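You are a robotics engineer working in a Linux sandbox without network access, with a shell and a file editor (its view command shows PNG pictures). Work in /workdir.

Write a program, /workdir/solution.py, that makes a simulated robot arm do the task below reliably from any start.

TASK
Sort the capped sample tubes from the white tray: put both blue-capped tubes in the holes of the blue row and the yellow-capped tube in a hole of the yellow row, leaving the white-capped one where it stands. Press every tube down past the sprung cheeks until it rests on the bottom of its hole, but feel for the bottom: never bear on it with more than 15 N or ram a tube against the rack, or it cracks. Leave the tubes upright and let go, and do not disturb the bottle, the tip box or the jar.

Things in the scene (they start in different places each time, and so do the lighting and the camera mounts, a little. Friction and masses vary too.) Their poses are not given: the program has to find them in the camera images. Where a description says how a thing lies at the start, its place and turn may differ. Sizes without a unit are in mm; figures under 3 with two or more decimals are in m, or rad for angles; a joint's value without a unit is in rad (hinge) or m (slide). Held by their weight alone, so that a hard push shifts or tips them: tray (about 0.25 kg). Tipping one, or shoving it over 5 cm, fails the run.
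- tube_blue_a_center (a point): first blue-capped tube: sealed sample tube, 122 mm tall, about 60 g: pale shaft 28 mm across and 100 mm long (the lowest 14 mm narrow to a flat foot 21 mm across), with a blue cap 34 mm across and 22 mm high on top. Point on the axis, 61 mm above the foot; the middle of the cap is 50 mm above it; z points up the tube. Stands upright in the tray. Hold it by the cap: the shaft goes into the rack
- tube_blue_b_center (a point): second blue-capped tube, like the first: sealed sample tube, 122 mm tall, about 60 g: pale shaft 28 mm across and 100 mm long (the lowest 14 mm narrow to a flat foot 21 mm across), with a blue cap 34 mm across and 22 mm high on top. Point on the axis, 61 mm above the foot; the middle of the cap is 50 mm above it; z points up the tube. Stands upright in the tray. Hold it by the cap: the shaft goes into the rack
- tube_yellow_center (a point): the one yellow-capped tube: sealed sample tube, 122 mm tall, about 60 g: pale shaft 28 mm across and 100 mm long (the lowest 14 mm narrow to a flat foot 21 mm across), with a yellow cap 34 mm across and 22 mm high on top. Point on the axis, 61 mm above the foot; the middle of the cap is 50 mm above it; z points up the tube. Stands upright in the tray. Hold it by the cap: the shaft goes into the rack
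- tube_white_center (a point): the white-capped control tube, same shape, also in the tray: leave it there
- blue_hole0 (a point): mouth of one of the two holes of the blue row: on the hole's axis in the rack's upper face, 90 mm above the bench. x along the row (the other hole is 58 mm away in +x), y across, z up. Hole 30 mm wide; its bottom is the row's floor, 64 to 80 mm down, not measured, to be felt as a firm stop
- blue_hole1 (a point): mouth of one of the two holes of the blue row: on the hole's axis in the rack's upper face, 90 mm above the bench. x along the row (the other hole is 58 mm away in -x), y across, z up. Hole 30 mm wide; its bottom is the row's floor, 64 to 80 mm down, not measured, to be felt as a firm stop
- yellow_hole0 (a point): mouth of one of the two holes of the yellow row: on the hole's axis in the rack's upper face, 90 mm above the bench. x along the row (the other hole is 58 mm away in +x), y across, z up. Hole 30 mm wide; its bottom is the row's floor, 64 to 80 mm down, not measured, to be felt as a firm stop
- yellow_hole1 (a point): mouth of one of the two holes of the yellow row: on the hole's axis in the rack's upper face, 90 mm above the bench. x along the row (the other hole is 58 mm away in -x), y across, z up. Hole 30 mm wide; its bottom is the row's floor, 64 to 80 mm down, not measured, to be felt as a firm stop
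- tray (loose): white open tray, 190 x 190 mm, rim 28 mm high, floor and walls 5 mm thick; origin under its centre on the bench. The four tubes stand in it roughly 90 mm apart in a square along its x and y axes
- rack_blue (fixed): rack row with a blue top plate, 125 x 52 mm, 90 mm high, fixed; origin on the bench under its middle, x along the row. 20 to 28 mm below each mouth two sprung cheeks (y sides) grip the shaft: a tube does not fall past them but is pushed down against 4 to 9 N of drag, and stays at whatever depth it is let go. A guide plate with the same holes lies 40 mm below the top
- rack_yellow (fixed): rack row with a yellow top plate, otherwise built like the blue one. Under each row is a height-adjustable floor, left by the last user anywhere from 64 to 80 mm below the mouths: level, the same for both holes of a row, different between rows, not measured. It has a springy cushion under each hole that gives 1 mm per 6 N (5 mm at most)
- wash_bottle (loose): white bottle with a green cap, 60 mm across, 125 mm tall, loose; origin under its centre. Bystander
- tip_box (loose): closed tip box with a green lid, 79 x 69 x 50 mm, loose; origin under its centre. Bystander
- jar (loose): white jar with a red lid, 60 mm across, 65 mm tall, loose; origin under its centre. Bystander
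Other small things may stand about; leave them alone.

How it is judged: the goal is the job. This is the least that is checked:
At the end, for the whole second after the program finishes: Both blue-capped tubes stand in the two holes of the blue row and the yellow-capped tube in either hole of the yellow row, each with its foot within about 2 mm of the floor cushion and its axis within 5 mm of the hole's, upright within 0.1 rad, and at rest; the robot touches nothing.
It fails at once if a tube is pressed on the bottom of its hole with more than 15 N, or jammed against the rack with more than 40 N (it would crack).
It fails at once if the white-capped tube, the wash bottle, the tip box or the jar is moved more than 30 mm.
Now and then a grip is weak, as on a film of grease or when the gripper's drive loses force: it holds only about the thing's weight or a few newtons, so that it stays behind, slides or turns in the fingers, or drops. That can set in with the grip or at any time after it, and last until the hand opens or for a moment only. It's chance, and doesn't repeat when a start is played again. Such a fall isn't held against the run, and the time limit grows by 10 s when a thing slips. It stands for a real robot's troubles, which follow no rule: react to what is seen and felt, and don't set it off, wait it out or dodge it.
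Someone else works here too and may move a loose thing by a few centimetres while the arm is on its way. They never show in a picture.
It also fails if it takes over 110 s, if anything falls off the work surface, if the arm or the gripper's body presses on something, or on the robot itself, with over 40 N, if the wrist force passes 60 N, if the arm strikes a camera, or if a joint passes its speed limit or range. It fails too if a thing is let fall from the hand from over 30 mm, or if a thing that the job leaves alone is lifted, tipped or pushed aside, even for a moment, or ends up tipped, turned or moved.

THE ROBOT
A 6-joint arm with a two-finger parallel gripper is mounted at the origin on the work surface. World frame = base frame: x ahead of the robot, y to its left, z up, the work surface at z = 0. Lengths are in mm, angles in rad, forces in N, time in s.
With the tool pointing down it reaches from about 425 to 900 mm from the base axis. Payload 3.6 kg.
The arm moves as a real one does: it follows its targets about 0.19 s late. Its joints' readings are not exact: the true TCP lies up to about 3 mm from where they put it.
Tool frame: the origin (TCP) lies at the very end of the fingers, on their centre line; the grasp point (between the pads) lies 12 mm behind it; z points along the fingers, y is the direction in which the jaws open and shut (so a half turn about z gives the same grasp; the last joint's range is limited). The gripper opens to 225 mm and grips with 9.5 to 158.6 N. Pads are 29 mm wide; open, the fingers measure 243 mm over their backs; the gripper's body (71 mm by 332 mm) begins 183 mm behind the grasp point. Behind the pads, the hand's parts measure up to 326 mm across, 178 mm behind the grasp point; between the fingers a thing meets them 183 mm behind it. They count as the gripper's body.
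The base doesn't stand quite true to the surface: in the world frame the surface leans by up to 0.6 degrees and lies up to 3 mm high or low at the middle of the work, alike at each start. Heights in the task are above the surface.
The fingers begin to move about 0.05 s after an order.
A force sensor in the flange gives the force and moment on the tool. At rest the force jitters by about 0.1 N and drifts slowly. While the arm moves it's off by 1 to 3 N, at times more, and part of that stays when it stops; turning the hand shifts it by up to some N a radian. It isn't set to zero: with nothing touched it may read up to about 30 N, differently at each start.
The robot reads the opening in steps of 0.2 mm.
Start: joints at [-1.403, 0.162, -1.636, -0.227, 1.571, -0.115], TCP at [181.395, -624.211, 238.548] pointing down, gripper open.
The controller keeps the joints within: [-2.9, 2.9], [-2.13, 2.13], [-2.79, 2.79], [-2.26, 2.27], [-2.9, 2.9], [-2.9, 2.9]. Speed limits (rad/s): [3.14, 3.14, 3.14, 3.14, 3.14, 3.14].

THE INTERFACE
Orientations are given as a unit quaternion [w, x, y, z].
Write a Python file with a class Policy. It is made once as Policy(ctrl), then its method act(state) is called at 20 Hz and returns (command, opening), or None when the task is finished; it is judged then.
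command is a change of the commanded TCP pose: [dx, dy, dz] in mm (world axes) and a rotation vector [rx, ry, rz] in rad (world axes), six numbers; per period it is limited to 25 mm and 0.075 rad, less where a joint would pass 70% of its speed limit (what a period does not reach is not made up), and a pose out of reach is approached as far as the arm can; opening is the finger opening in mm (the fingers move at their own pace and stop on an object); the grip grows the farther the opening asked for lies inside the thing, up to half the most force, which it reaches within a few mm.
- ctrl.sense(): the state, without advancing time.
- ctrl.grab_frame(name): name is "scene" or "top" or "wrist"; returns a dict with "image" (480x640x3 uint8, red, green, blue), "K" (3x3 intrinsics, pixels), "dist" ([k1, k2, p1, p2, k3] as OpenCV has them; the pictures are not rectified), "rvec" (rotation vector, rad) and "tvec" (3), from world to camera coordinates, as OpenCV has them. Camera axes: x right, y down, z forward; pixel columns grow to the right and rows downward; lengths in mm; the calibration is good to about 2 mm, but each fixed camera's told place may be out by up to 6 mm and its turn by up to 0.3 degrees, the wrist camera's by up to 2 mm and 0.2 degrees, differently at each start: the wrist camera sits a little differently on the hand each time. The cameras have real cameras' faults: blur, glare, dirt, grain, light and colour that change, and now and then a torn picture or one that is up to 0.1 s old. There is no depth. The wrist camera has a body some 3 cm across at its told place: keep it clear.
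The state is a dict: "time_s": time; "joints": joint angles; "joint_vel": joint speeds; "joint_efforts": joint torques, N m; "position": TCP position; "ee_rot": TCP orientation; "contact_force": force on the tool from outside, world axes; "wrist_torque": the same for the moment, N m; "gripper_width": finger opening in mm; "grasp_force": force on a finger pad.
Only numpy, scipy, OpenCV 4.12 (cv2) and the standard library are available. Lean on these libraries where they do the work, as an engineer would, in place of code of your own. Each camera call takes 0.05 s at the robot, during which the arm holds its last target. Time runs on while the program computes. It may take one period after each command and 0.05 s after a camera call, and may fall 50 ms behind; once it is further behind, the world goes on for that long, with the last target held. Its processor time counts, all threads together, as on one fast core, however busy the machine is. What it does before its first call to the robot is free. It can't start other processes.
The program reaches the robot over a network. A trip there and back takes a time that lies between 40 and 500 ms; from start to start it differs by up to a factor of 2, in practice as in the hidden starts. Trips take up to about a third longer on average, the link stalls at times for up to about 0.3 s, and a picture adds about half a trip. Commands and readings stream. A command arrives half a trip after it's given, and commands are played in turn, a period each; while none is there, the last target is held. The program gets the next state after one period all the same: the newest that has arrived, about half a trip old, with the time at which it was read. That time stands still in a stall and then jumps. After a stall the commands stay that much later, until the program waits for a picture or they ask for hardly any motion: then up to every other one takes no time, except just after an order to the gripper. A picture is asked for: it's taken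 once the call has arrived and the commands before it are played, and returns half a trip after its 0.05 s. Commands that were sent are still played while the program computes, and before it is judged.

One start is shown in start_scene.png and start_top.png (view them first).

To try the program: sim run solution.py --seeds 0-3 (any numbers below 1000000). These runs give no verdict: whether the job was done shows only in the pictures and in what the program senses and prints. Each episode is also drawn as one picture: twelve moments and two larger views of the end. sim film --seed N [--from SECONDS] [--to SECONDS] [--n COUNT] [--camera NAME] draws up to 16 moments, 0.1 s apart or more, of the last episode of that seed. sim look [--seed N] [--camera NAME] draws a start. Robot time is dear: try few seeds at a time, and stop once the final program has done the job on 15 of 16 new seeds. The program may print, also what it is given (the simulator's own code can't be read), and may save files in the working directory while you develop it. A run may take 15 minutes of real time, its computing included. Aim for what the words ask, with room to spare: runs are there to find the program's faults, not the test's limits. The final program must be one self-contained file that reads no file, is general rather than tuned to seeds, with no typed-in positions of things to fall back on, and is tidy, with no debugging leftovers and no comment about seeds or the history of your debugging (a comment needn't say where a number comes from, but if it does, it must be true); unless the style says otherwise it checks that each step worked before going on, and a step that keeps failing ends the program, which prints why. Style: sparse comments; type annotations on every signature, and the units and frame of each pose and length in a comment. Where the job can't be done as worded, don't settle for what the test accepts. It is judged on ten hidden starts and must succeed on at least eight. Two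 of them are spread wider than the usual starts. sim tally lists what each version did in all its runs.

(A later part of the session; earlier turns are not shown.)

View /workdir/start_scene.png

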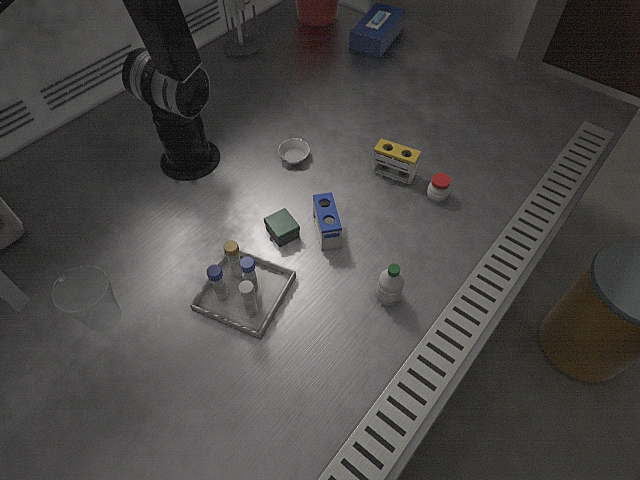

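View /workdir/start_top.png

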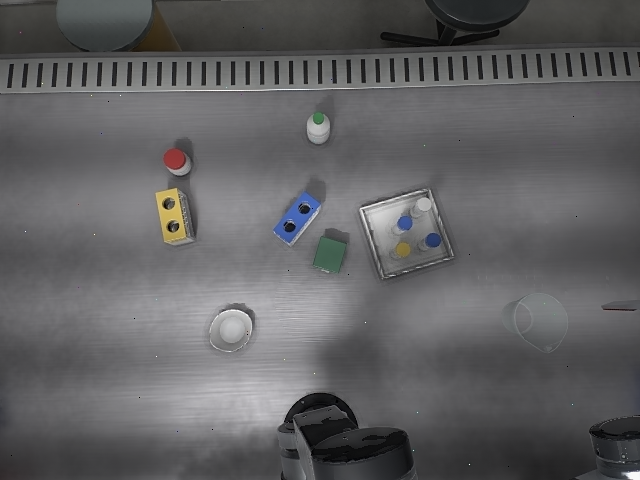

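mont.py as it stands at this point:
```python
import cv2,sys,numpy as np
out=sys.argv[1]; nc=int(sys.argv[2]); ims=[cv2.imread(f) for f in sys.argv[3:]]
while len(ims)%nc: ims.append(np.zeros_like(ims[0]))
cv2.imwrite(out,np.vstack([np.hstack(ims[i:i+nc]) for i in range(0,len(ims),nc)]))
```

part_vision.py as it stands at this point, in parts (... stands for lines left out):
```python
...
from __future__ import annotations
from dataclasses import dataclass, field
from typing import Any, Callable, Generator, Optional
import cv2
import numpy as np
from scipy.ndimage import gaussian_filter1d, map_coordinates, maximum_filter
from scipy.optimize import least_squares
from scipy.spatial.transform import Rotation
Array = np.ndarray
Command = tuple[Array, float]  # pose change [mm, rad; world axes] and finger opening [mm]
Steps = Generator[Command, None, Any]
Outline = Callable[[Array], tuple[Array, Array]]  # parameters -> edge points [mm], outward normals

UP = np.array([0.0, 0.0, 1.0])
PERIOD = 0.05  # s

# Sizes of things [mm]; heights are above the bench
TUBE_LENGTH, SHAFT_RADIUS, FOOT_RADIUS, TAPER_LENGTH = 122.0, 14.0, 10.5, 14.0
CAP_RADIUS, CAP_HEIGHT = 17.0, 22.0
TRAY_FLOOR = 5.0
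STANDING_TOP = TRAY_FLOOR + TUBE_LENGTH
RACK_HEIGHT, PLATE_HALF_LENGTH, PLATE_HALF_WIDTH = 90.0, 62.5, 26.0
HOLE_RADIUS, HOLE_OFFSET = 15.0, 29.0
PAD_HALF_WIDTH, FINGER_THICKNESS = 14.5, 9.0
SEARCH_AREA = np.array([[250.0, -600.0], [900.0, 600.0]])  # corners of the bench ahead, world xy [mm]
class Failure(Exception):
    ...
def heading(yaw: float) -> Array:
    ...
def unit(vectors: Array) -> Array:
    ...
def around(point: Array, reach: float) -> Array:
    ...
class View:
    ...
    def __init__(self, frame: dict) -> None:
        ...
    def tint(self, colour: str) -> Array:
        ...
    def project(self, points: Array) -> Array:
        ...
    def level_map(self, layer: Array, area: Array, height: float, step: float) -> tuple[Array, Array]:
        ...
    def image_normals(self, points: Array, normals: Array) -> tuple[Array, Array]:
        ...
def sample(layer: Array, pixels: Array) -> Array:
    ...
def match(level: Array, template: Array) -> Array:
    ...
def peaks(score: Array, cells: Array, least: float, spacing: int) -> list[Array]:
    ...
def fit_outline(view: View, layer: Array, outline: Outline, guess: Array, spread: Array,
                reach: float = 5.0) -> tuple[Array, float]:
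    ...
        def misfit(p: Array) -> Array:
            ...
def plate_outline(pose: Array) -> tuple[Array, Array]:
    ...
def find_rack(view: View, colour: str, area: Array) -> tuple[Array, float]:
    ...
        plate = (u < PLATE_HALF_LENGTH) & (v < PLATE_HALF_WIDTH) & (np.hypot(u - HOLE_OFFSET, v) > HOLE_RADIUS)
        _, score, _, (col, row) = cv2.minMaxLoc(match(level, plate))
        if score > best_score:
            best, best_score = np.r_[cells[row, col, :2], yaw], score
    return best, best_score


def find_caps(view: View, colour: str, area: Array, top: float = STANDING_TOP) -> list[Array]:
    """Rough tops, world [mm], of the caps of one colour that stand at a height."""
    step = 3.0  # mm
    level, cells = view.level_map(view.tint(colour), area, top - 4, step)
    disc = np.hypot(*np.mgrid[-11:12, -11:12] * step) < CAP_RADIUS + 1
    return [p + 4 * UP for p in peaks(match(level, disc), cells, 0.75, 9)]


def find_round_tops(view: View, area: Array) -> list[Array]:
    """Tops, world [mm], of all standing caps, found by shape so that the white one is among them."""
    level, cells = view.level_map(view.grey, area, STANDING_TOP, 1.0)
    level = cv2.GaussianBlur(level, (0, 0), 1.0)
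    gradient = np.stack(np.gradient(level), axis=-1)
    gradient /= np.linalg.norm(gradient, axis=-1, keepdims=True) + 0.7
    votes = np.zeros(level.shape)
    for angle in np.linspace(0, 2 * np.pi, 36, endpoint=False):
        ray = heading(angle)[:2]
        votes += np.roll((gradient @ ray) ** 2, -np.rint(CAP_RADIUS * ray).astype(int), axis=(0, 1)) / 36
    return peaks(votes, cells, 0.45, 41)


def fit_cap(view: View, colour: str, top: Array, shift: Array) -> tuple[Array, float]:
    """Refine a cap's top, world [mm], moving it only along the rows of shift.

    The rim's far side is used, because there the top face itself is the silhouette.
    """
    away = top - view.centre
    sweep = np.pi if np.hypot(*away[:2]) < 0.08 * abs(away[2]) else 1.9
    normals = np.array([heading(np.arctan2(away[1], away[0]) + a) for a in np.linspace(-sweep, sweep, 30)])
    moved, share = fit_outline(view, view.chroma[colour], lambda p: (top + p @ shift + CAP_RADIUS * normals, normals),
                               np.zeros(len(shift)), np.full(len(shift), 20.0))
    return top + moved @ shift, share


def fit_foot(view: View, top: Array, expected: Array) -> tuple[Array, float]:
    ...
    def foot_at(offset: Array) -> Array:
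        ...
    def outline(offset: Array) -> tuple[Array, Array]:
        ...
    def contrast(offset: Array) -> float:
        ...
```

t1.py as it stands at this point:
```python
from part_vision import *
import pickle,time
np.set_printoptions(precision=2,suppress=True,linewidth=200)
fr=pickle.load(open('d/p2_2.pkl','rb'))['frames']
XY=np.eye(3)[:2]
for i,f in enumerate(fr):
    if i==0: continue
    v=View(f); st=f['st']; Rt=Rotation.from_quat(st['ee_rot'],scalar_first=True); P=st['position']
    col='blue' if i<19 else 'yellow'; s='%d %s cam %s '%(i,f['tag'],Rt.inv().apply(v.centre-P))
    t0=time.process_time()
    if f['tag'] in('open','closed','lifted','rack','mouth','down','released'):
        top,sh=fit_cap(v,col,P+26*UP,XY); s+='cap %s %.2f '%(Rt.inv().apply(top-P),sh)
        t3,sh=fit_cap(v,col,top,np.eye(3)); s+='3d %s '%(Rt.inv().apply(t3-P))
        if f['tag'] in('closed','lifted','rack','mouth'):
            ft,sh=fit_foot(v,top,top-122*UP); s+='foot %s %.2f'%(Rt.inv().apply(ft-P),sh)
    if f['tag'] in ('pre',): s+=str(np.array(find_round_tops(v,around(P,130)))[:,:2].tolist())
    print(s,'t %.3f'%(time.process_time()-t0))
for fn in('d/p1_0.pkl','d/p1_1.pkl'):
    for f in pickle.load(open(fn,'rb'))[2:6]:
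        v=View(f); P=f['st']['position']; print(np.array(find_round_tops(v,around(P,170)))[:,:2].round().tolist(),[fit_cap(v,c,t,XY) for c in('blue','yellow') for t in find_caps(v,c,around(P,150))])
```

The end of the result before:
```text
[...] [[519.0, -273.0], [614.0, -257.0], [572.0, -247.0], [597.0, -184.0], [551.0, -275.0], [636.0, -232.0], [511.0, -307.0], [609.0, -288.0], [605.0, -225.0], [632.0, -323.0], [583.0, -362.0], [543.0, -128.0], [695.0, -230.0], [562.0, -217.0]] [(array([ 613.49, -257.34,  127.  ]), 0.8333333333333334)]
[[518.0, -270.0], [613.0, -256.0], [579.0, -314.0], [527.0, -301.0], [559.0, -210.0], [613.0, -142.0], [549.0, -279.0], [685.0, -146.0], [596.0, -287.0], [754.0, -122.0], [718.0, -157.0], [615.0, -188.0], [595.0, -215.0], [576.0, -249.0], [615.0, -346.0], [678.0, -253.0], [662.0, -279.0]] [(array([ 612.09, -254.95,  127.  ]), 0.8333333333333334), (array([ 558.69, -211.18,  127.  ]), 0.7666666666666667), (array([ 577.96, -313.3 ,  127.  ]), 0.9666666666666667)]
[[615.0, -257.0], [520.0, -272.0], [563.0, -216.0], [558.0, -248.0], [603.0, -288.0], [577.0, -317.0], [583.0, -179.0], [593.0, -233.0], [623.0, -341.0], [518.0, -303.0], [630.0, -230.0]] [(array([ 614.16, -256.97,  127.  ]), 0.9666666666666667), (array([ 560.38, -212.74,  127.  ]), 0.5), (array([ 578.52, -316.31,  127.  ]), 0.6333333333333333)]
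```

```bash
cd /workdir; python3 - <<'E'
s=open('part_vision.py').read()
a=s.index('def find_round_tops'); b=s.index('def fit_cap')
s=s[:a]+'''def find_white_cap(view: View, area: Array) -> Array:
    """Top, world [mm], of the plain pale disc that stands out best at the height of the caps."""
    level, cells = view.level_map(cv2.GaussianBlur(view.paleness, (0, 0), 0.8), area, STANDING_TOP, 1.5)

    def ring(radius: float) -> Array:
        shifts = [np.rint(radius / 1.5 * heading(a)[:2]).astype(int) for a in np.arange(24) * np.pi / 12]
        return np.array([np.roll(level, shift, axis=(0, 1)) for shift in shifts])

    inside = ring(CAP_RADIUS - 3)
    step = np.tanh((inside - ring(CAP_RADIUS + 2.5)) / 8)
    blotchy = np.tanh(np.abs(inside - (level + ring(7)) / 2) / 12)
    return cells.reshape(-1, 3)[np.argmax((step + 0.5 * np.abs(step) - blotchy).mean(0))]


'''+s[b:]
open('part_vision.py','w').write(s)
E
cat > t2.py <<'E'
from part_vision import *
import pickle,time
np.set_printoptions(precision=2,suppress=True,linewidth=200)
fr=pickle.load(open('d/p2_2.pkl','rb'))['frames']
for i in(1,4,10,13,19,22):
    v=View(fr[i]); t0=time.process_time(); print(find_white_cap(v,around(np.array([500,-150]),130)),time.process_time()-t0)
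for fn,c in(('d/p1_0.pkl',(480,-330)),('d/p1_1.pkl',(610,-257))):
    for f in pickle.load(open(fn,'rb'))[0:6]:
        v=View(f); print(find_white_cap(v,around(np.array(c),140)))
for i,col in((5,'blue'),(6,'blue'),(14,'blue'),(15,'blue'),(23,'yellow'),(24,'yellow')):
    v=View(fr[i]); P=fr[i]['st']['position']; g=np.array([416.3,328.2,.19]) if col=='blue' else np.array([508.7,201.8,.34])
    row=v.project(P+[0,0,-82]+14*heading(g[2]))[1]-4; keep=v.project(plate_outline(g)[0])[:,1]<row
    print(i,keep.mean(),fit_outline(v,v.chroma[col],lambda p:tuple(a[keep] for a in plate_outline(p)),g,np.array([20,20,.2]))[0]*[1,1,100],P)
    if i in(6,15):
        Rt=Rotation.from_quat(fr[i]['st']['ee_rot'],scalar_first=True); top=P+Rt.apply([0,1.4,-26]); ft=fit_foot(v,top,top-122*UP)[0]; print(' foot-hole',Rt.inv().apply(ft-np.r_[g[:2],90]-heading(g[2])*(29 if i==15 else -29)))
E
python3 t2.py
```

```text
[ 563.5 -170.5  127. ] 0.011980258999999993
[ 532. -211.  127.] 0.008913635999999947
[ 533.5 -211.   127. ] 0.00836307599999997
[ 532.  -209.5  127. ] 0.007580665999999958
[ 532.  -209.5  127. ] 0.00974454800000002
[ 532.  -209.5  127. ] 0.009283246999999939
[ 592. -293.  127.]
[ 589.  -288.5  127. ]
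[ 592.  -288.5  127. ]
[ 590.5 -288.5  127. ]
[ 476.5 -228.5  127. ]
[ 590.5 -288.5  127. ]
[ 522.5 -272.5  127. ]
[ 513.5 -268.   127. ]
[ 519.5 -272.5  127. ]
[ 519.5 -274.   127. ]
[ 518.  -269.5  127. ]
[ 519.5 -272.5  127. ]
5 1.0 [416.33 328.21  18.94] [337.38 317.12 270.29]
6 0.5555555555555556 [417.39 328.02  19.33] [389.06 324.53 197.41]
 foot-hole [  3.1   -0.3  -11.42]
14 0.6481481481481481 [417.34 328.38  18.92] [394.69 325.   270.31]
15 0.1388888888888889 [417.52 328.97  17.46] [448.94 336.14 197.37]
 foot-hole [  4.77  -1.96 -11.36]
23 0.6851851851851852 [508.55 201.76  34.33] [484.29 191.58 270.54]
24 0.24074074074074073 [508.62 201.35  34.85] [528.57 212.65 197.81]
```

```bash
cd /workdir; python3 - <<'E'
s=open('part_vision.py').read()
s=s.replace("lambda p: (top + p @ shift + CAP_RADIUS * normals, normals),\n                               np.zeros(len(shift)), np.full(len(shift), 20.0))","lambda p: (rim + p @ shift, normals),\n                               np.zeros(len(shift)), np.full(len(shift), 20.0), reach)")
s=s.replace("    moved, share = fit_outline(view, view.chroma[colour], lambda p: (rim","    rim = top + CAP_FACE_RADIUS * normals\n    moved, share = fit_outline(view, view.chroma[colour], lambda p: (rim")
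s=s.replace("top: Array, shift: Array) -> tuple","top: Array, shift: Array, reach: float = 5.0) -> tuple")
s=s.replace("CAP_RADIUS, CAP_HEIGHT = 17.0, 22.0","CAP_RADIUS, CAP_FACE_RADIUS, CAP_HEIGHT = 17.0, 16.5, 22.0")
s=s.replace('''def find_caps(''','''def fit_rack(view: View, colour: str, pose: Array, last_row: float) -> tuple[Array, float]:
    """Refine a rack's pose from the part of its plate above a pixel row, below which the hand hides it."""
    seen = view.project(plate_outline(pose)[0])[:, 1] < last_row
    if seen.sum() < 30:
        return pose, 0.0
    return fit_outline(view, view.chroma[colour], lambda p: tuple(a[seen] for a in plate_outline(p)),
                       pose, np.array([20.0, 20.0, 0.2]), 8.0)


def hole_is_filled(view: View, colour: str, rack: Array, mouth: Array) -> bool:
    """Whether a cap hides the mouth, world [mm], of a hole seen from above."""
    patch = np.c_[np.mgrid[-4:5:2, -4:5:2].reshape(2, -1).T, np.zeros(25)]
    plate = [mouth + side * 21 * heading(rack[2] + np.pi / 2) + 0.4 * patch for side in (-1, 1)]
    tint = view.tint(colour)
    return np.median(sample(tint, view.project(mouth + patch))) > 0.5 * np.median(
        sample(tint, view.project(np.vstack(plate))))


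def find_caps(''')
open('part_vision.py','w').write(s)
E
cat > part_control.py <<'E'


# ---------------------------------------------------------------- moving

MAX_SPEED, MAX_ACCELERATION = 460.0, 1500.0  # mm/s, mm/s^2
MAX_TURN_SPEED, MAX_TURN_ACCELERATION = 1.4, 6.0  # rad/s, rad/s^2
OPEN_WIDTH, GRIP_WIDTH = 50.0, 24.0  # finger openings asked for [mm]
HELD_WIDTHS = (30.5, 36.0)  # openings read with a cap between the pads [mm]
FIRM_GRIP = 60.0  # N on a pad


def pointing_down(yaw: float) -> Rotation:
    """Tool orientation with the fingers down and tool x at yaw [rad] from world x."""
    return Rotation.from_euler("xz", [np.pi, yaw])


def bearing(point: Array) -> float:
    """Direction [rad] of a point from the base."""
    return float(np.arctan2(point[1], point[0]))


def at_height(point: Array, height: float) -> Array:
    return np.array([point[0], point[1], height])


@dataclass
class Pose:
    position: Array  # world [mm]
    rotation: Rotation  # tool to world

    def to_world(self, point: Array) -> Array:
        return self.position + self.rotation.apply(point)

    def to_tool(self, point: Array) -> Array:
        return self.rotation.inv().apply(point - self.position)


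class Arm:
    """Motion and sensing; each generator yields one command a period."""

    def __init__(self, ctrl: Any) -> None:
        self.ctrl = ctrl
        self.state = ctrl.sense()
        self.target = self.measured()
        self.opening = float(self.state["gripper_width"])
        view = View(ctrl.grab_frame("wrist"))
        self.camera_centre = self.target.to_tool(view.centre)  # tool frame [mm]
        self.camera_turn = view.rotation * self.target.rotation  # tool to camera

    def measured(self) -> Pose:
        return Pose(np.array(self.state["position"], float),
                    Rotation.from_quat(self.state["ee_rot"], scalar_first=True))

    def pose_in(self, view: View) -> Pose:
        """Where the tool was when a wrist picture was taken."""
        rotation = view.rotation.inv() * self.camera_turn
        return Pose(view.centre - rotation.apply(self.camera_centre), rotation)

    def holds(self) -> bool:
        return HELD_WIDTHS[0] < self.state["gripper_width"] < HELD_WIDTHS[1]

    def holds_firmly(self) -> bool:
        return self.holds() and self.state["grasp_force"] > FIRM_GRIP

    def step(self, shift: Array, turn: Array = np.zeros(3)) -> Steps:
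        self.target = Pose(self.target.position + shift, Rotation.from_rotvec(turn) * self.target.rotation)
        yield np.r_[shift, turn], self.opening

    def wait(self, periods: int) -> Steps:
        for _ in range(periods):
            yield from self.step(np.zeros(3))

    def move(self, position: Array, rotation: Optional[Rotation] = None,
             go_on: Callable[[], bool] = lambda: True) -> Steps:
        """Minimum-jerk move to a world position [mm]; returns False if go_on cut it short."""
        shift = position - self.target.position
        turn = np.zeros(3) if rotation is None else (rotation * self.target.rotation.inv()).as_rotvec()
        length, angle = np.linalg.norm(shift), np.linalg.norm(turn)
        duration = max(1.875 * length / MAX_SPEED, np.sqrt(5.8 * length / MAX_ACCELERATION),
                       1.875 * angle / MAX_TURN_SPEED, np.sqrt(5.8 * angle / MAX_TURN_ACCELERATION))
        t = np.linspace(0, 1, int(duration / PERIOD) + 2)
        for part in np.diff(t**3 * (10 - 15 * t + 6 * t**2)):
            if not go_on():
                return False
            yield from self.step(part * shift, part * turn)
        return True

    def look(self, camera: str = "wrist", settle: int = 8) -> Steps:
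        """Let the arm come to rest and return a picture."""
        yield from self.wait(settle)
        view = View(self.ctrl.grab_frame(camera))
        self.state = self.ctrl.sense()
        return view

    def grip(self) -> Steps:
        """Close on a cap; returns the picture of it in the hand."""
        yield from self.wait(5)
        self.opening = GRIP_WIDTH
        view = yield from self.look(settle=9)
        self.target = self.measured()
        return view

    def release(self) -> Steps:
        self.opening = OPEN_WIDTH
        for _ in range(60):
            yield from self.wait(1)
            if self.state["gripper_width"] > HELD_WIDTHS[1] + 2:
                return
        raise Failure("the gripper does not open")

    def resting_force(self) -> Steps:
        """Mean sensor reading, world axes [N], with the arm held still."""
        readings = []
        for _ in range(5):
            yield from self.wait(1)
            readings.append(self.state["contact_force"])
        return np.mean(readings, axis=0)


# ---------------------------------------------------------------- pressing a tube home

# Depths of the foot below the mouth [mm]
RIM_ZONE = 3.5  # either side of the mouth, where the foot could meet the plate
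CHEEK_DEPTH = 33.0  # where the full shaft reaches the cheeks
FREE_DEPTH = 57.0  # safely above the highest floor
# How far the command may run ahead of the last reading [mm]. This bounds the force at a stop, however late the link is.
FREE_LEAD, RIM_LEAD, FEEL_LEAD = 9.0, 2.0, 1.7
CUSHION_STIFFNESS, ARM_STIFFNESS = 6.0, 25.0  # N/mm
FIRM_STOP, STOP_ABOVE_DRAG = 10.5, 4.5  # N; the bottom must exceed both the most drag and the drag felt
RIM_FORCE, JAM_FORCE = 5.0, 20.0  # N
LOWEST_FINGERTIPS = RACK_HEIGHT + 7.0  # world z [mm]


@dataclass
class Press:
    """One tube's way down its hole."""

    arm: Arm
    mouth_level: float  # world z [mm] of the TCP with the foot level with the mouth
    zero: Array  # force reading without contact, world axes [N]
    drag: float = 0.0  # N
    trace: list[tuple[float, float]] = field(default_factory=list)  # TCP z [mm], upward force [N]
    past_cheeks: bool = False

    def depth(self, height: float) -> float:
        return self.mouth_level - height

    def note(self, height: float, force: Array) -> None:
        """Follow the drag, and correct the depth if the cheeks come early because the tube has slid down."""
        if not self.trace or height < self.trace[-1][0] - 0.2:
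            self.trace.append((height, force[2]))
        behind = [f for z, f in self.trace if 1.5 < z - height < 6.0]
        if len(behind) >= 4:
            self.drag = float(np.median(behind))
        gripped = force[2] - 0.3 * np.hypot(*force[:2]) > 2.0
        if not self.past_cheeks and gripped and self.drag > 2.0:
            onset = next(z for z, f in self.trace if z - height < 8.0 and f > 2.0)
            self.mouth_level = max(self.mouth_level, onset + CHEEK_DEPTH - 2.0)
            self.past_cheeks = True

    def goal(self, depth: float, push: float) -> float:
        """Deepest command [mm] that is safe after feeling push [N] at depth [mm]."""
        if depth < RIM_ZONE:
            return min(depth + FREE_LEAD, max(depth, -RIM_ZONE) + RIM_LEAD)
        cushion_top = depth - max(push - self.drag, 0.0) / CUSHION_STIFFNESS
        return min(depth + FREE_LEAD, max(cushion_top, FREE_DEPTH) + FEEL_LEAD + max(push, 0.0) / ARM_STIFFNESS)

    def run(self) -> Steps:
        """Push until something happens; returns "bottom", "blocked", "weak", "too low" or "lost"."""
        arm = self.arm
        force, stride = np.zeros(3), 0.0
        for _ in range(int(30 / PERIOD)):
            height = arm.state["position"][2]
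            force = 0.35 * force + 0.65 * (arm.state["contact_force"] - self.zero)
            if arm.holds_firmly():
                self.note(height, force)
            depth, push = self.depth(height), force[2]
            if not arm.holds():
                return "lost"
            if not arm.holds_firmly() and depth > CHEEK_DEPTH:
                return "weak"
            if depth > FREE_DEPTH and push > max(FIRM_STOP, self.drag + STOP_ABOVE_DRAG):
                return "bottom"
            if np.linalg.norm(force) > JAM_FORCE or (depth < RIM_ZONE + 2 and push > RIM_FORCE):
                return "blocked"
            if height < LOWEST_FINGERTIPS:
                return "too low"
            room = self.goal(depth, push) - self.depth(arm.target.position[2])
            stride = float(np.clip(0.5 * room, 0.01, min(stride + 0.2, 1.1)))
            side = np.hypot(*force[:2])
            give = force[:2] / max(side, 1e-6) * np.clip(0.015 * (side - 1.0), 0.0, 0.08) * (depth > 0)
            yield from arm.step(np.r_[give, -stride])
        return "blocked"


# ---------------------------------------------------------------- the job

TRAVEL_HEIGHT, HOVER_HEIGHT = 270.0, 146.0  # world z of the TCP [mm]
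GRIP_DEPTH = 26.0  # fingertips below the cap's top [mm]
APPROACH_GAP = 15.0  # foot above the mouth while it is lined up [mm]
TRIES = 5


@dataclass
class Held:
    """A tube in the hand, tool frame [mm]."""

    top: Array
    foot: Array


def clear_yaw(cap: Array, others: list[Array], wanted: float) -> float:
    """Hand yaw [rad] near the wanted one that keeps the open fingers clear of other caps, world [mm]."""
    def merit(yaw: float) -> float:
        gaps = [np.hypot(max(abs((o - cap) @ heading(yaw)) - PAD_HALF_WIDTH, 0),
                         max(abs((o - cap) @ heading(yaw + np.pi / 2)) - OPEN_WIDTH / 2 - FINGER_THICKNESS, 0))
                - CAP_RADIUS for o in others]
        return min(gaps + [16.0]) - 2 * abs(yaw - wanted)

    return max(bearing(cap) + np.linspace(-np.pi / 2, np.pi / 2, 25), key=merit)


class Policy:
    def __init__(self, ctrl: Any) -> None:
        self.arm = Arm(ctrl)
        self.racks: dict[str, Array] = {}  # world x, y [mm] and yaw [rad], pointing away from the base
        self.tray = np.zeros(3)  # middle of the tubes, world [mm]
        self.jaw_centre = 0.0  # tool y [mm] at which the wrist camera sees a gripped cap
        self.steps = self.job()

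    def act(self, state: dict) -> Optional[Command]:
        self.arm.state = state
        try:
            return next(self.steps, None)
        except Failure as failure:
            print(f"Stopped: {failure}")
            return None

    def report(self, text: str) -> None:
        print(f"{self.arm.state['time_s']:5.1f} s  {text}")

    def job(self) -> Steps:
        yield from self.survey()
        # The hole nearer the base is filled first, so that its tube does not hide the other from the wrist camera.
        for colour, side in (("blue", -1), ("blue", 1), ("yellow", -1)):
            yield from self.sort_tube(colour, side)
        self.report("all three tubes are seated")

    def survey(self) -> Steps:
        """Find the racks and the tray roughly with the fixed cameras."""
        scores = {"blue": 0.0, "yellow": 0.0}
        caps: list[Array] = []
        for camera in ("top", "scene") * 2:
            view = yield from self.arm.look(camera, settle=0)
            for colour in scores:
                pose, score = find_rack(view, colour, SEARCH_AREA)
                if score > scores[colour]:
                    pose[2] -= np.pi * np.round((pose[2] - bearing(pose)) / np.pi)
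                    self.racks[colour], scores[colour] = pose, score
            found = self.loose_caps(view, "blue", SEARCH_AREA)[:2] + self.loose_caps(view, "yellow", SEARCH_AREA)[:1]
            caps = max(caps, found, key=len)
            if min(scores.values()) > 0.78 and len(caps) == 3:
                break
        if min(scores.values()) < 0.5 or not caps:
            raise Failure("the racks and tubes cannot be found in the pictures")
        self.tray = np.median(caps, axis=0)

    def loose_caps(self, view: View, colour: str, area: Array) -> list[Array]:
        """Tops, world [mm], of standing tubes that are not in their rack."""
        rack = self.racks[colour]
        return [cap for cap in find_caps(view, colour, area)
                if abs((cap - rack)[:2] @ heading(rack[2])[:2]) > PLATE_HALF_LENGTH + 10
                or abs((cap - rack)[:2] @ heading(rack[2] + np.pi / 2)[:2]) > PLATE_HALF_WIDTH + 15]

    def mouth(self, colour: str, side: int) -> Array:
        """Mouth, world [mm], of the hole nearer the base (side -1) or farther from it (+1)."""
        rack = self.racks[colour]
        return at_height(rack, RACK_HEIGHT) + side * HOLE_OFFSET * heading(rack[2])

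    def sort_tube(self, colour: str, side: int) -> Steps:
        for _ in range(TRIES):
            held = yield from self.pick(colour)
            if held is None:
                continue
            seated = yield from self.insert(colour, side, held)
            yield from self.arm.release()
            yield from self.rise()
            if seated and (yield from self.sees_tube_in(colour, side)):
                self.report(f"{colour} tube seated")
                return
            self.report(f"the {colour} tube slipped out of the hand")
        raise Failure(f"a {colour} tube could not be put in its hole")

    def rise(self) -> Steps:
        yield from self.arm.move(at_height(self.arm.target.position, TRAVEL_HEIGHT))

    def sees_tube_in(self, colour: str, side: int) -> Steps:
        mouth, rack = self.mouth(colour, side), self.racks[colour]
        yield from self.arm.move(at_height(mouth, TRAVEL_HEIGHT), pointing_down(rack[2]))
        view = yield from self.arm.look(settle=5)
        return hole_is_filled(view, colour, rack, mouth)

    def pick(self, colour: str) -> Steps:
        """Find a standing tube and grip its cap; returns it as Held, or None."""
        arm = self.arm
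        arm.opening = OPEN_WIDTH
        yaw = bearing(self.tray)
        yield from self.rise()
        yield from arm.move(at_height(self.tray - 55 * heading(yaw), TRAVEL_HEIGHT), pointing_down(yaw))
        view = yield from arm.look(settle=6)
        area = around(self.tray, 160)
        caps = self.loose_caps(view, colour, area)
        if not caps:
            self.report(f"no {colour} cap in the tray")
            return None
        cap = max(caps[:2], key=lambda c: c[1])
        others = [c for name in self.racks for c in self.loose_caps(view, name, area)]
        others = [c for c in others + [find_white_cap(view, around(cap, 110))] if np.linalg.norm(c - cap) > 25]
        rotation = pointing_down(clear_yaw(cap, others, yaw))
        yield from arm.move(at_height(cap, HOVER_HEIGHT), rotation)
        return (yield from self.grip_cap(colour, cap))

    def grip_cap(self, colour: str, cap: Array) -> Steps:
        """Close in on a cap, world [mm], from just above it until it is firmly held."""
        arm = self.arm
        for _ in range(TRIES):
            view = yield from arm.look()
            near = self.loose_caps(view, colour, around(cap, 60))
            if not near:
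                self.report(f"the {colour} cap is no longer there")
                return None
            cap, _ = fit_cap(view, colour, min(near, key=lambda c: np.linalg.norm(c - cap)), np.eye(3)[:2])
            above = at_height(cap - arm.target.rotation.apply([0, self.jaw_centre, 0]), HOVER_HEIGHT)
            offset = np.linalg.norm(above - arm.target.position)
            yield from arm.move(above)
            if offset > 12:
                self.report("the tube has been moved")
                return None
            yield from arm.move(at_height(above, STANDING_TOP - GRIP_DEPTH))
            view = yield from arm.grip()
            pose = arm.pose_in(view)
            top, share = fit_cap(view, colour, at_height(pose.position, STANDING_TOP), np.eye(3)[:2])
            top = pose.to_tool(top)
            if arm.holds_firmly() and abs(top[0]) < 7:
                if share > 0.6:
                    self.jaw_centre = top[1]
                return Held(top, top + [0, 0, TUBE_LENGTH])
            self.report(f"poor grip ({arm.state['grasp_force']:.0f} N), gripping again")
            yield from arm.release()
            yield from arm.move(above)
        raise Failure(f"the {colour} cap cannot be gripped firmly")

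    def insert(self, colour: str, side: int, held: Held) -> Steps:
        """Carry the tube to its hole and press it home; returns False if it is lost on the way."""
        arm = self.arm
        for _ in range(3):
            if not (yield from self.line_up(colour, side, held)):
                return False
            zero = yield from arm.resting_force()
            level = arm.target.position[2] - (arm.target.to_world(held.foot)[2] - RACK_HEIGHT)
            outcome = yield from self.press_home(Press(arm, level, zero))
            if outcome != "blocked":
                return outcome == "bottom"
            self.report("the tube is blocked, lining it up again")
        raise Failure(f"the {colour} tube will not go down its hole")

    def line_up(self, colour: str, side: int, held: Held) -> Steps:
        """Bring the tube upright just above its hole, by sight; returns False if it is lost."""
        arm = self.arm
        for _ in range(3):
            rotation = pointing_down(self.racks[colour][2])
            if not ((yield from arm.move(at_height(arm.target.position, TRAVEL_HEIGHT), go_on=arm.holds))
                    and (yield from arm.move(at_height(self.mouth(colour, -1), TRAVEL_HEIGHT), rotation, arm.holds))):
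                return False
            view = yield from arm.look()
            if not arm.holds():
                return False
            self.measure_slide(view, colour, held)
            self.measure_rack(view, colour, side, held)
            for _ in range(3):
                yield from self.hold_above(colour, side, held)
                view = yield from arm.look()
                if not arm.holds():
                    return False
                pose = arm.pose_in(view)
                self.measure_rack(view, colour, side, held)
                foot, share = fit_foot(view, pose.to_world(held.top), pose.to_world(held.foot))
                if share < 0.6:
                    continue
                held.foot = pose.to_tool(foot)
                if np.linalg.norm((foot - self.mouth(colour, side))[:2]) < 4.0:
                    yield from self.hold_above(colour, side, held)
                    return True
        raise Failure(f"the {colour} tube cannot be lined up with its hole")

    def measure_slide(self, view: View, colour: str, held: Held) -> None:
        pose = self.arm.pose_in(view)
        top, share = fit_cap(view, colour, pose.to_world(held.top), pose.rotation.apply(np.eye(3)[1:]), 9.0)
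        slide = pose.to_tool(top)[2] - held.top[2]  # mm toward the fingertips
        if share > 0.4 and slide > 2.5:
            self.report(f"the tube has slid {slide:.0f} mm in the fingers")
            held.top, held.foot = held.top + slide * UP, held.foot + slide * UP

    def measure_rack(self, view: View, colour: str, side: int, held: Held) -> None:
        """Refine the pose of a rack while it is still empty."""
        if side < 0:
            tip = self.arm.pose_in(view).to_world(held.foot + [SHAFT_RADIUS, 0, 0])
            pose, share = fit_rack(view, colour, self.racks[colour], view.project(tip)[1] - 3)
            if share > 0.6:
                self.racks[colour] = pose

    def hold_above(self, colour: str, side: int, held: Held) -> Steps:
        level = pointing_down(self.racks[colour][2])
        rotation = Rotation.align_vectors([UP], [level.apply(unit(held.top - held.foot))])[0] * level
        yield from self.arm.move(self.mouth(colour, side) + APPROACH_GAP * UP - rotation.apply(held.foot), rotation)

    def press_home(self, press: Press) -> Steps:
        """Press to the bottom, gripping afresh if the cap slides; returns "bottom", "blocked" or "lost"."""
        arm = self.arm
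        for _ in range(TRIES):
            outcome = yield from press.run()
            felt = arm.state["position"][2]
            yield from arm.step((felt - arm.target.position[2]) * UP)
            if outcome == "bottom":
                self.report(f"bottom felt {press.depth(felt):.1f} mm down, drag {press.drag:.1f} N")
            if outcome in ("bottom", "blocked", "lost"):
                return outcome
            self.report("the cap slides in the fingers, gripping again")
            yield from arm.release()
            if outcome == "too low":
                yield from arm.move(arm.target.position + 14 * UP)
                press = Press(arm, press.mouth_level, press.zero, press.drag, past_cheeks=True)
            yield from arm.grip()
        raise Failure("the cap keeps sliding in the fingers")
E
cat > part_debug.py <<'E'


import pickle, os, time
np.set_printoptions(precision=2, suppress=True, linewidth=200)
_Base = Policy
class _Ctrl:
    def __init__(s, c): s.c = c; s.fr = []
    def sense(s): return s.c.sense()
    def grab_frame(s, n):
        f = s.c.grab_frame(n); g = dict(f); g['st'] = s.c.sense(); g['name'] = n; g['tag'] = '%s %.1f' % (n, g['st']['time_s']); s.fr.append(g); return f
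def _wrap(name):
    fn = globals()[name]
    def w(*a, **k):
        r = fn(*a, **k); NOTES.append((len(CT[0].fr) - 1, name, r)); return r
    globals()[name] = w
NOTES = []; CT = []
for _n in ('fit_cap', 'fit_foot', 'fit_rack', 'find_rack', 'hole_is_filled', 'find_caps', 'find_white_cap', 'find_lying'):
    if _n in globals(): _wrap(_n)
class Policy(_Base):
    def __init__(s, ctrl):
        s.c = _Ctrl(ctrl); CT[:] = [s.c]; NOTES.clear(); s.log = []; s.msgs = []; super().__init__(s.c)
        s.fn = '/workdir/d/r_%d_%d.pkl' % (time.time() % 1e6, abs(s.arm.state['contact_force'][0]) * 100)
    def report(s, t): s.msgs.append((s.arm.state['time_s'], t)); super().report(t)
    def act(s, st):
        try: o = super().act(st)
        except Exception:
            import traceback; print(traceback.format_exc()); o = None
        g = s.steps; tag = ''
        while g is not None and getattr(g, 'gi_frame', None):
            if g.__name__ not in ('step', 'wait', 'job', 'sort_tube'): tag += '/' + g.__name__
            g = g.gi_yieldfrom
        s.log.append((tag, st, s.arm.target.position.copy()))
        if o is None or st['time_s'] > 108 and len(s.log) % 40 == 0:
            pickle.dump(dict(frames=s.c.fr, log=s.log, notes=NOTES, msgs=s.msgs), open(s.fn, 'wb'))
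            if o is None: print(s.fn)
        return o
E
cat > build.sh <<'E'
cat part_vision.py part_control.py > solution.py; cat solution.py part_debug.py > dev.py; python3 -c "import dev"
E
sh build.sh; sim run dev.py --seeds 4-5
```

```text
seed 4: ran (72.77 s, 0.23 s of it while the program computed)
  peaks (forces smoothed over 0.04 s; joint_speed as a share of its limit): {'wrist_N': 11.88, 'joint_speed': 0.35}
  printed:
     22.7 s  bottom felt 69.5 mm down, drag 2.8 N
     24.6 s  blue tube seated
     46.0 s  bottom felt 70.0 mm down, drag 2.8 N
     47.9 s  blue tube seated
     69.3 s  bottom felt 75.5 mm down, drag 2.5 N
     71.3 s  yellow tube seated
     71.3 s  all three tubes are seated
    /workdir/d/r_219668_1330.pkl
seed 5: ran (83.89 s, 0.23 s of it while the program computed)
  peaks (forces smoothed over 0.04 s; joint_speed as a share of its limit): {'wrist_N': 11.47, 'joint_speed': 0.63}
  printed:
     22.5 s  bottom felt 77.1 mm down, drag 2.8 N
     24.3 s  blue tube seated
     46.5 s  bottom felt 77.2 mm down, drag 2.7 N
     48.3 s  blue tube seated
     80.7 s  bottom felt 77.5 mm down, drag 1.7 N
     82.5 s  yellow tube seated
     82.5 s  all three tubes are seated
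    /workdir/d/r_219668_250.pkl
seed 4 drawn, picture: /workdir/pics/film_6_4.png
seed 5 drawn, picture: /workdir/pics/film_6_5.png
2 run
```

```bash
cd /workdir; cat > an.py <<'E'
import pickle,sys,numpy as np,cv2
np.set_printoptions(precision=2,suppress=True,linewidth=200)
D=pickle.load(open(sys.argv[1],'rb')); L=D['log']
if 'p' in sys.argv[2]:
    last=None
    for tag,st,p in L:
        if tag!=last: print('%.1f %s'%(st['time_s'],tag)); last=tag
if 'n' in sys.argv[2]:
    for i,n,r in D['notes']: print(i,D['frames'][i]['tag'],n,r)
if 'g' in sys.argv[2]:
    # force vs height of each press
    segs=[];cur=[]
    for l in L:
        if 'press_home' in l[0] or 'resting' in l[0]: cur.append(l)
        elif cur: segs.append(cur); cur=[]
    ims=[]
    for s in segs:
        im=np.full((330,1500,3),255,np.uint8); f0=np.mean([l[1]['contact_force'] for l in s[:5]],0); z0=s[4][1]['position'][2]
        for f in range(-5,21,5): cv2.line(im,(0,240-f*12),(1500,240-f*12),(200,200,200)); cv2.putText(im,str(f),(0,240-f*12),0,.4,(0,0,0))
        for d in range(-10,100,10): cv2.line(im,((d+17)*13,0),((d+17)*13,330),(200,200,200)); cv2.putText(im,str(d),((d+17)*13,325),0,.4,(0,0,0))
        for k,c in enumerate([(0,0,255),(0,160,0),(255,0,0)]):
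            pts=np.array([[(z0-l[1]['position'][2]+2)*13,240-12*(l[1]['contact_force'][k]-f0[k])] for l in s]).astype(np.int32); cv2.polylines(im,[pts],False,c)
        pts=np.array([[(z0-l[1]['position'][2]+2)*13,240-2*l[1]['grasp_force']] for l in s]).astype(np.int32); cv2.polylines(im,[pts],False,(0,0,0))
        cv2.putText(im,'%.1f-%.1f'%(s[0][1]['time_s'],s[-1][1]['time_s']),(30,20),0,.6,(0,0,0)); ims.append(im)
    cv2.imwrite(sys.argv[3] if len(sys.argv)>3 else 'g.png',np.vstack(ims))
E
python3 an.py d/r_219668_1330.pkl pg g1.png | head -45; python3 an.py d/r_219668_250.pkl ng g2.png; python3 mont.py g.png 1 g1.png g2.png
```

View /workdir/g.png

View /workdir/pics/film_6_5.png

```text
0.3 /pick/rise/move
1.1 /pick/move
3.5 /pick/look
3.8 /pick/move
5.1 /pick/grip_cap/look
5.5 /pick/grip_cap/move
6.4 /pick/grip_cap/grip
6.7 /pick/grip_cap/grip/look
7.1 /insert/line_up/move
10.3 /insert/line_up/look
10.8 /insert/line_up/hold_above/move
11.7 /insert/line_up/look
12.1 /insert/line_up/hold_above/move
12.7 /insert/resting_force
12.9 /insert/press_home/run
22.6 /insert/press_home
22.7 /release
23.1 /rise/move
23.9 /sees_tube_in/move
24.0 /sees_tube_in/look
24.2 /pick/rise/move
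24.7 /pick/move
26.5 /pick/look
26.8 /pick/move
28.0 /pick/grip_cap/look
28.3 /pick/grip_cap/move
29.4 /pick/grip_cap/grip
29.6 /pick/grip_cap/grip/look
30.0 /insert/line_up/move
33.4 /insert/line_up/look
33.7 /insert/line_up/hold_above/move
34.8 /insert/line_up/look
35.2 /insert/line_up/hold_above/move
35.7 /insert/resting_force
35.9 /insert/press_home/run
45.9 /insert/press_home
46.0 /release
46.3 /rise/move
47.1 /sees_tube_in/move
47.2 /sees_tube_in/look
47.5 /pick/rise/move
48.0 /pick/move
49.9 /pick/look
50.1 /pick/move
51.2 /pick/grip_cap/look
1 top 0.7 find_rack (array([542., 268.,   0.]), 0.9028154611587524)
1 top 0.7 find_rack (array([582.  ,  12.  ,  -0.26]), 0.8729944229125977)
1 top 0.7 find_caps [array([ 520., -105.,  127.]), array([ 529., -177.,  127.])]
1 top 0.7 find_caps [array([ 436., -168.,  127.])]
2 wrist 4.1 find_caps [array([ 522., -106.,  127.]), array([ 531., -178.,  127.])]
2 wrist 4.1 find_caps [array([ 522., -106.,  127.]), array([ 531., -178.,  127.])]
2 wrist 4.1 find_caps [array([ 438., -169.,  127.])]
2 wrist 4.1 find_white_cap [ 554.5 -111.   127. ]
3 wrist 5.5 find_caps [array([ 522., -106.,  127.])]
3 wrist 5.5 fit_cap (array([ 522.76, -105.05,  127.  ]), 1.0)
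4 wrist 7.1 fit_cap (array([ 521.95, -107.35,  127.  ]), 1.0)
5 wrist 10.2 fit_cap (array([511.98, 265.55, 295.21]), 1.0)
5 wrist 10.2 fit_rack (array([543.87, 268.53,  -0.05]), 0.974025974025974)
6 wrist 11.4 fit_rack (array([543.71, 268.24,  -0.05]), 0.9833333333333333)
6 wrist 11.4 fit_foot (array([516.6 , 271.78, 106.06]), 0.8275862068965517)
7 wrist 24.3 hole_is_filled True
8 wrist 26.7 find_caps [array([ 531., -178.,  127.])]
8 wrist 26.7 find_caps [array([ 531., -178.,  127.])]
8 wrist 26.7 find_caps [array([ 438., -169.,  127.])]
8 wrist 26.7 find_white_cap [ 518.5 -204.   127. ]
9 wrist 29.4 find_caps [array([ 534., -175.,  127.])]
9 wrist 29.4 fit_cap (array([ 533.63, -173.55,  127.  ]), 1.0)
10 wrist 31.0 fit_cap (array([ 533.15, -174.34,  127.  ]), 0.9)
11 wrist 34.4 fit_cap (array([513.24, 267.17, 296.11]), 1.0)
12 wrist 35.7 fit_foot (array([573.28, 267.45, 106.1 ]), 0.7241379310344828)
13 wrist 48.3 hole_is_filled True
14 wrist 50.8 find_caps [array([ 438., -169.,  127.])]
14 wrist 50.8 find_caps []
14 wrist 50.8 find_caps [array([ 438., -169.,  127.])]
14 wrist 50.8 find_white_cap [ 451. -138.  127.]
15 wrist 53.4 find_caps [array([ 441., -166.,  127.])]
15 wrist 53.4 fit_cap (array([ 439.9, -167.1,  127. ]), 1.0)
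16 wrist 55.0 fit_cap (array([ 439.48, -166.77,  127.  ]), 0.7)
17 wrist 58.4 fit_cap (array([552.58,  17.97, 298.28]), 0.7)
17 wrist 58.4 fit_rack (array([586.07,  13.14,  -0.31]), 0.987012987012987)
18 wrist 59.7 fit_rack (array([585.89,  13.07,  -0.31]), 0.9833333333333333)
18 wrist 59.7 fit_foot (array([558.28,  20.82, 106.11]), 0.5862068965517241)
19 wrist 60.4 fit_rack (array([585.86,  12.97,  -0.31]), 0.9836065573770492)
19 wrist 60.4 fit_foot (array([556.99,  21.02, 104.68]), 0.5862068965517241)
20 wrist 61.2 fit_rack (array([585.88,  12.92,  -0.31]), 0.9508196721311475)
20 wrist 61.2 fit_foot (array([556.77,  21.  , 104.58]), 0.5862068965517241)
21 wrist 62.5 fit_cap (array([557.32,  21.45, 297.15]), 0.7)
21 wrist 62.5 fit_rack (array([586.03,  13.13,  -0.31]), 0.96)
22 wrist 63.8 fit_rack (array([585.94,  12.97,  -0.31]), 0.9833333333333333)
22 wrist 63.8 fit_foot (array([558.05,  19.92, 106.8 ]), 0.5862068965517241)
23 wrist 64.5 fit_rack (array([585.85,  13.03,  -0.31]), 0.9508196721311475)
23 wrist 64.5 fit_foot (array([557.15,  21.21, 104.79]), 0.5862068965517241)
24 wrist 65.2 fit_rack (array([585.89,  13.02,  -0.31]), 0.9180327868852459)
24 wrist 65.2 fit_foot (array([557.  ,  21.09, 104.69]), 0.5862068965517241)
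25 wrist 66.6 fit_cap (array([557.34,  22.01, 297.03]), 0.7333333333333333)
25 wrist 66.6 fit_rack (array([586.01,  13.09,  -0.31]), 0.935064935064935)
26 wrist 67.8 fit_rack (array([585.93,  13.02,  -0.31]), 0.9333333333333333)
26 wrist 67.8 fit_foot (array([558.15,  19.83, 106.81]), 0.5517241379310345)
27 wrist 68.6 fit_rack (array([585.88,  12.97,  -0.31]), 0.9836065573770492)
27 wrist 68.6 fit_foot (array([556.95,  20.82, 104.81]), 0.6206896551724138)
28 wrist 82.5 hole_is_filled True
```

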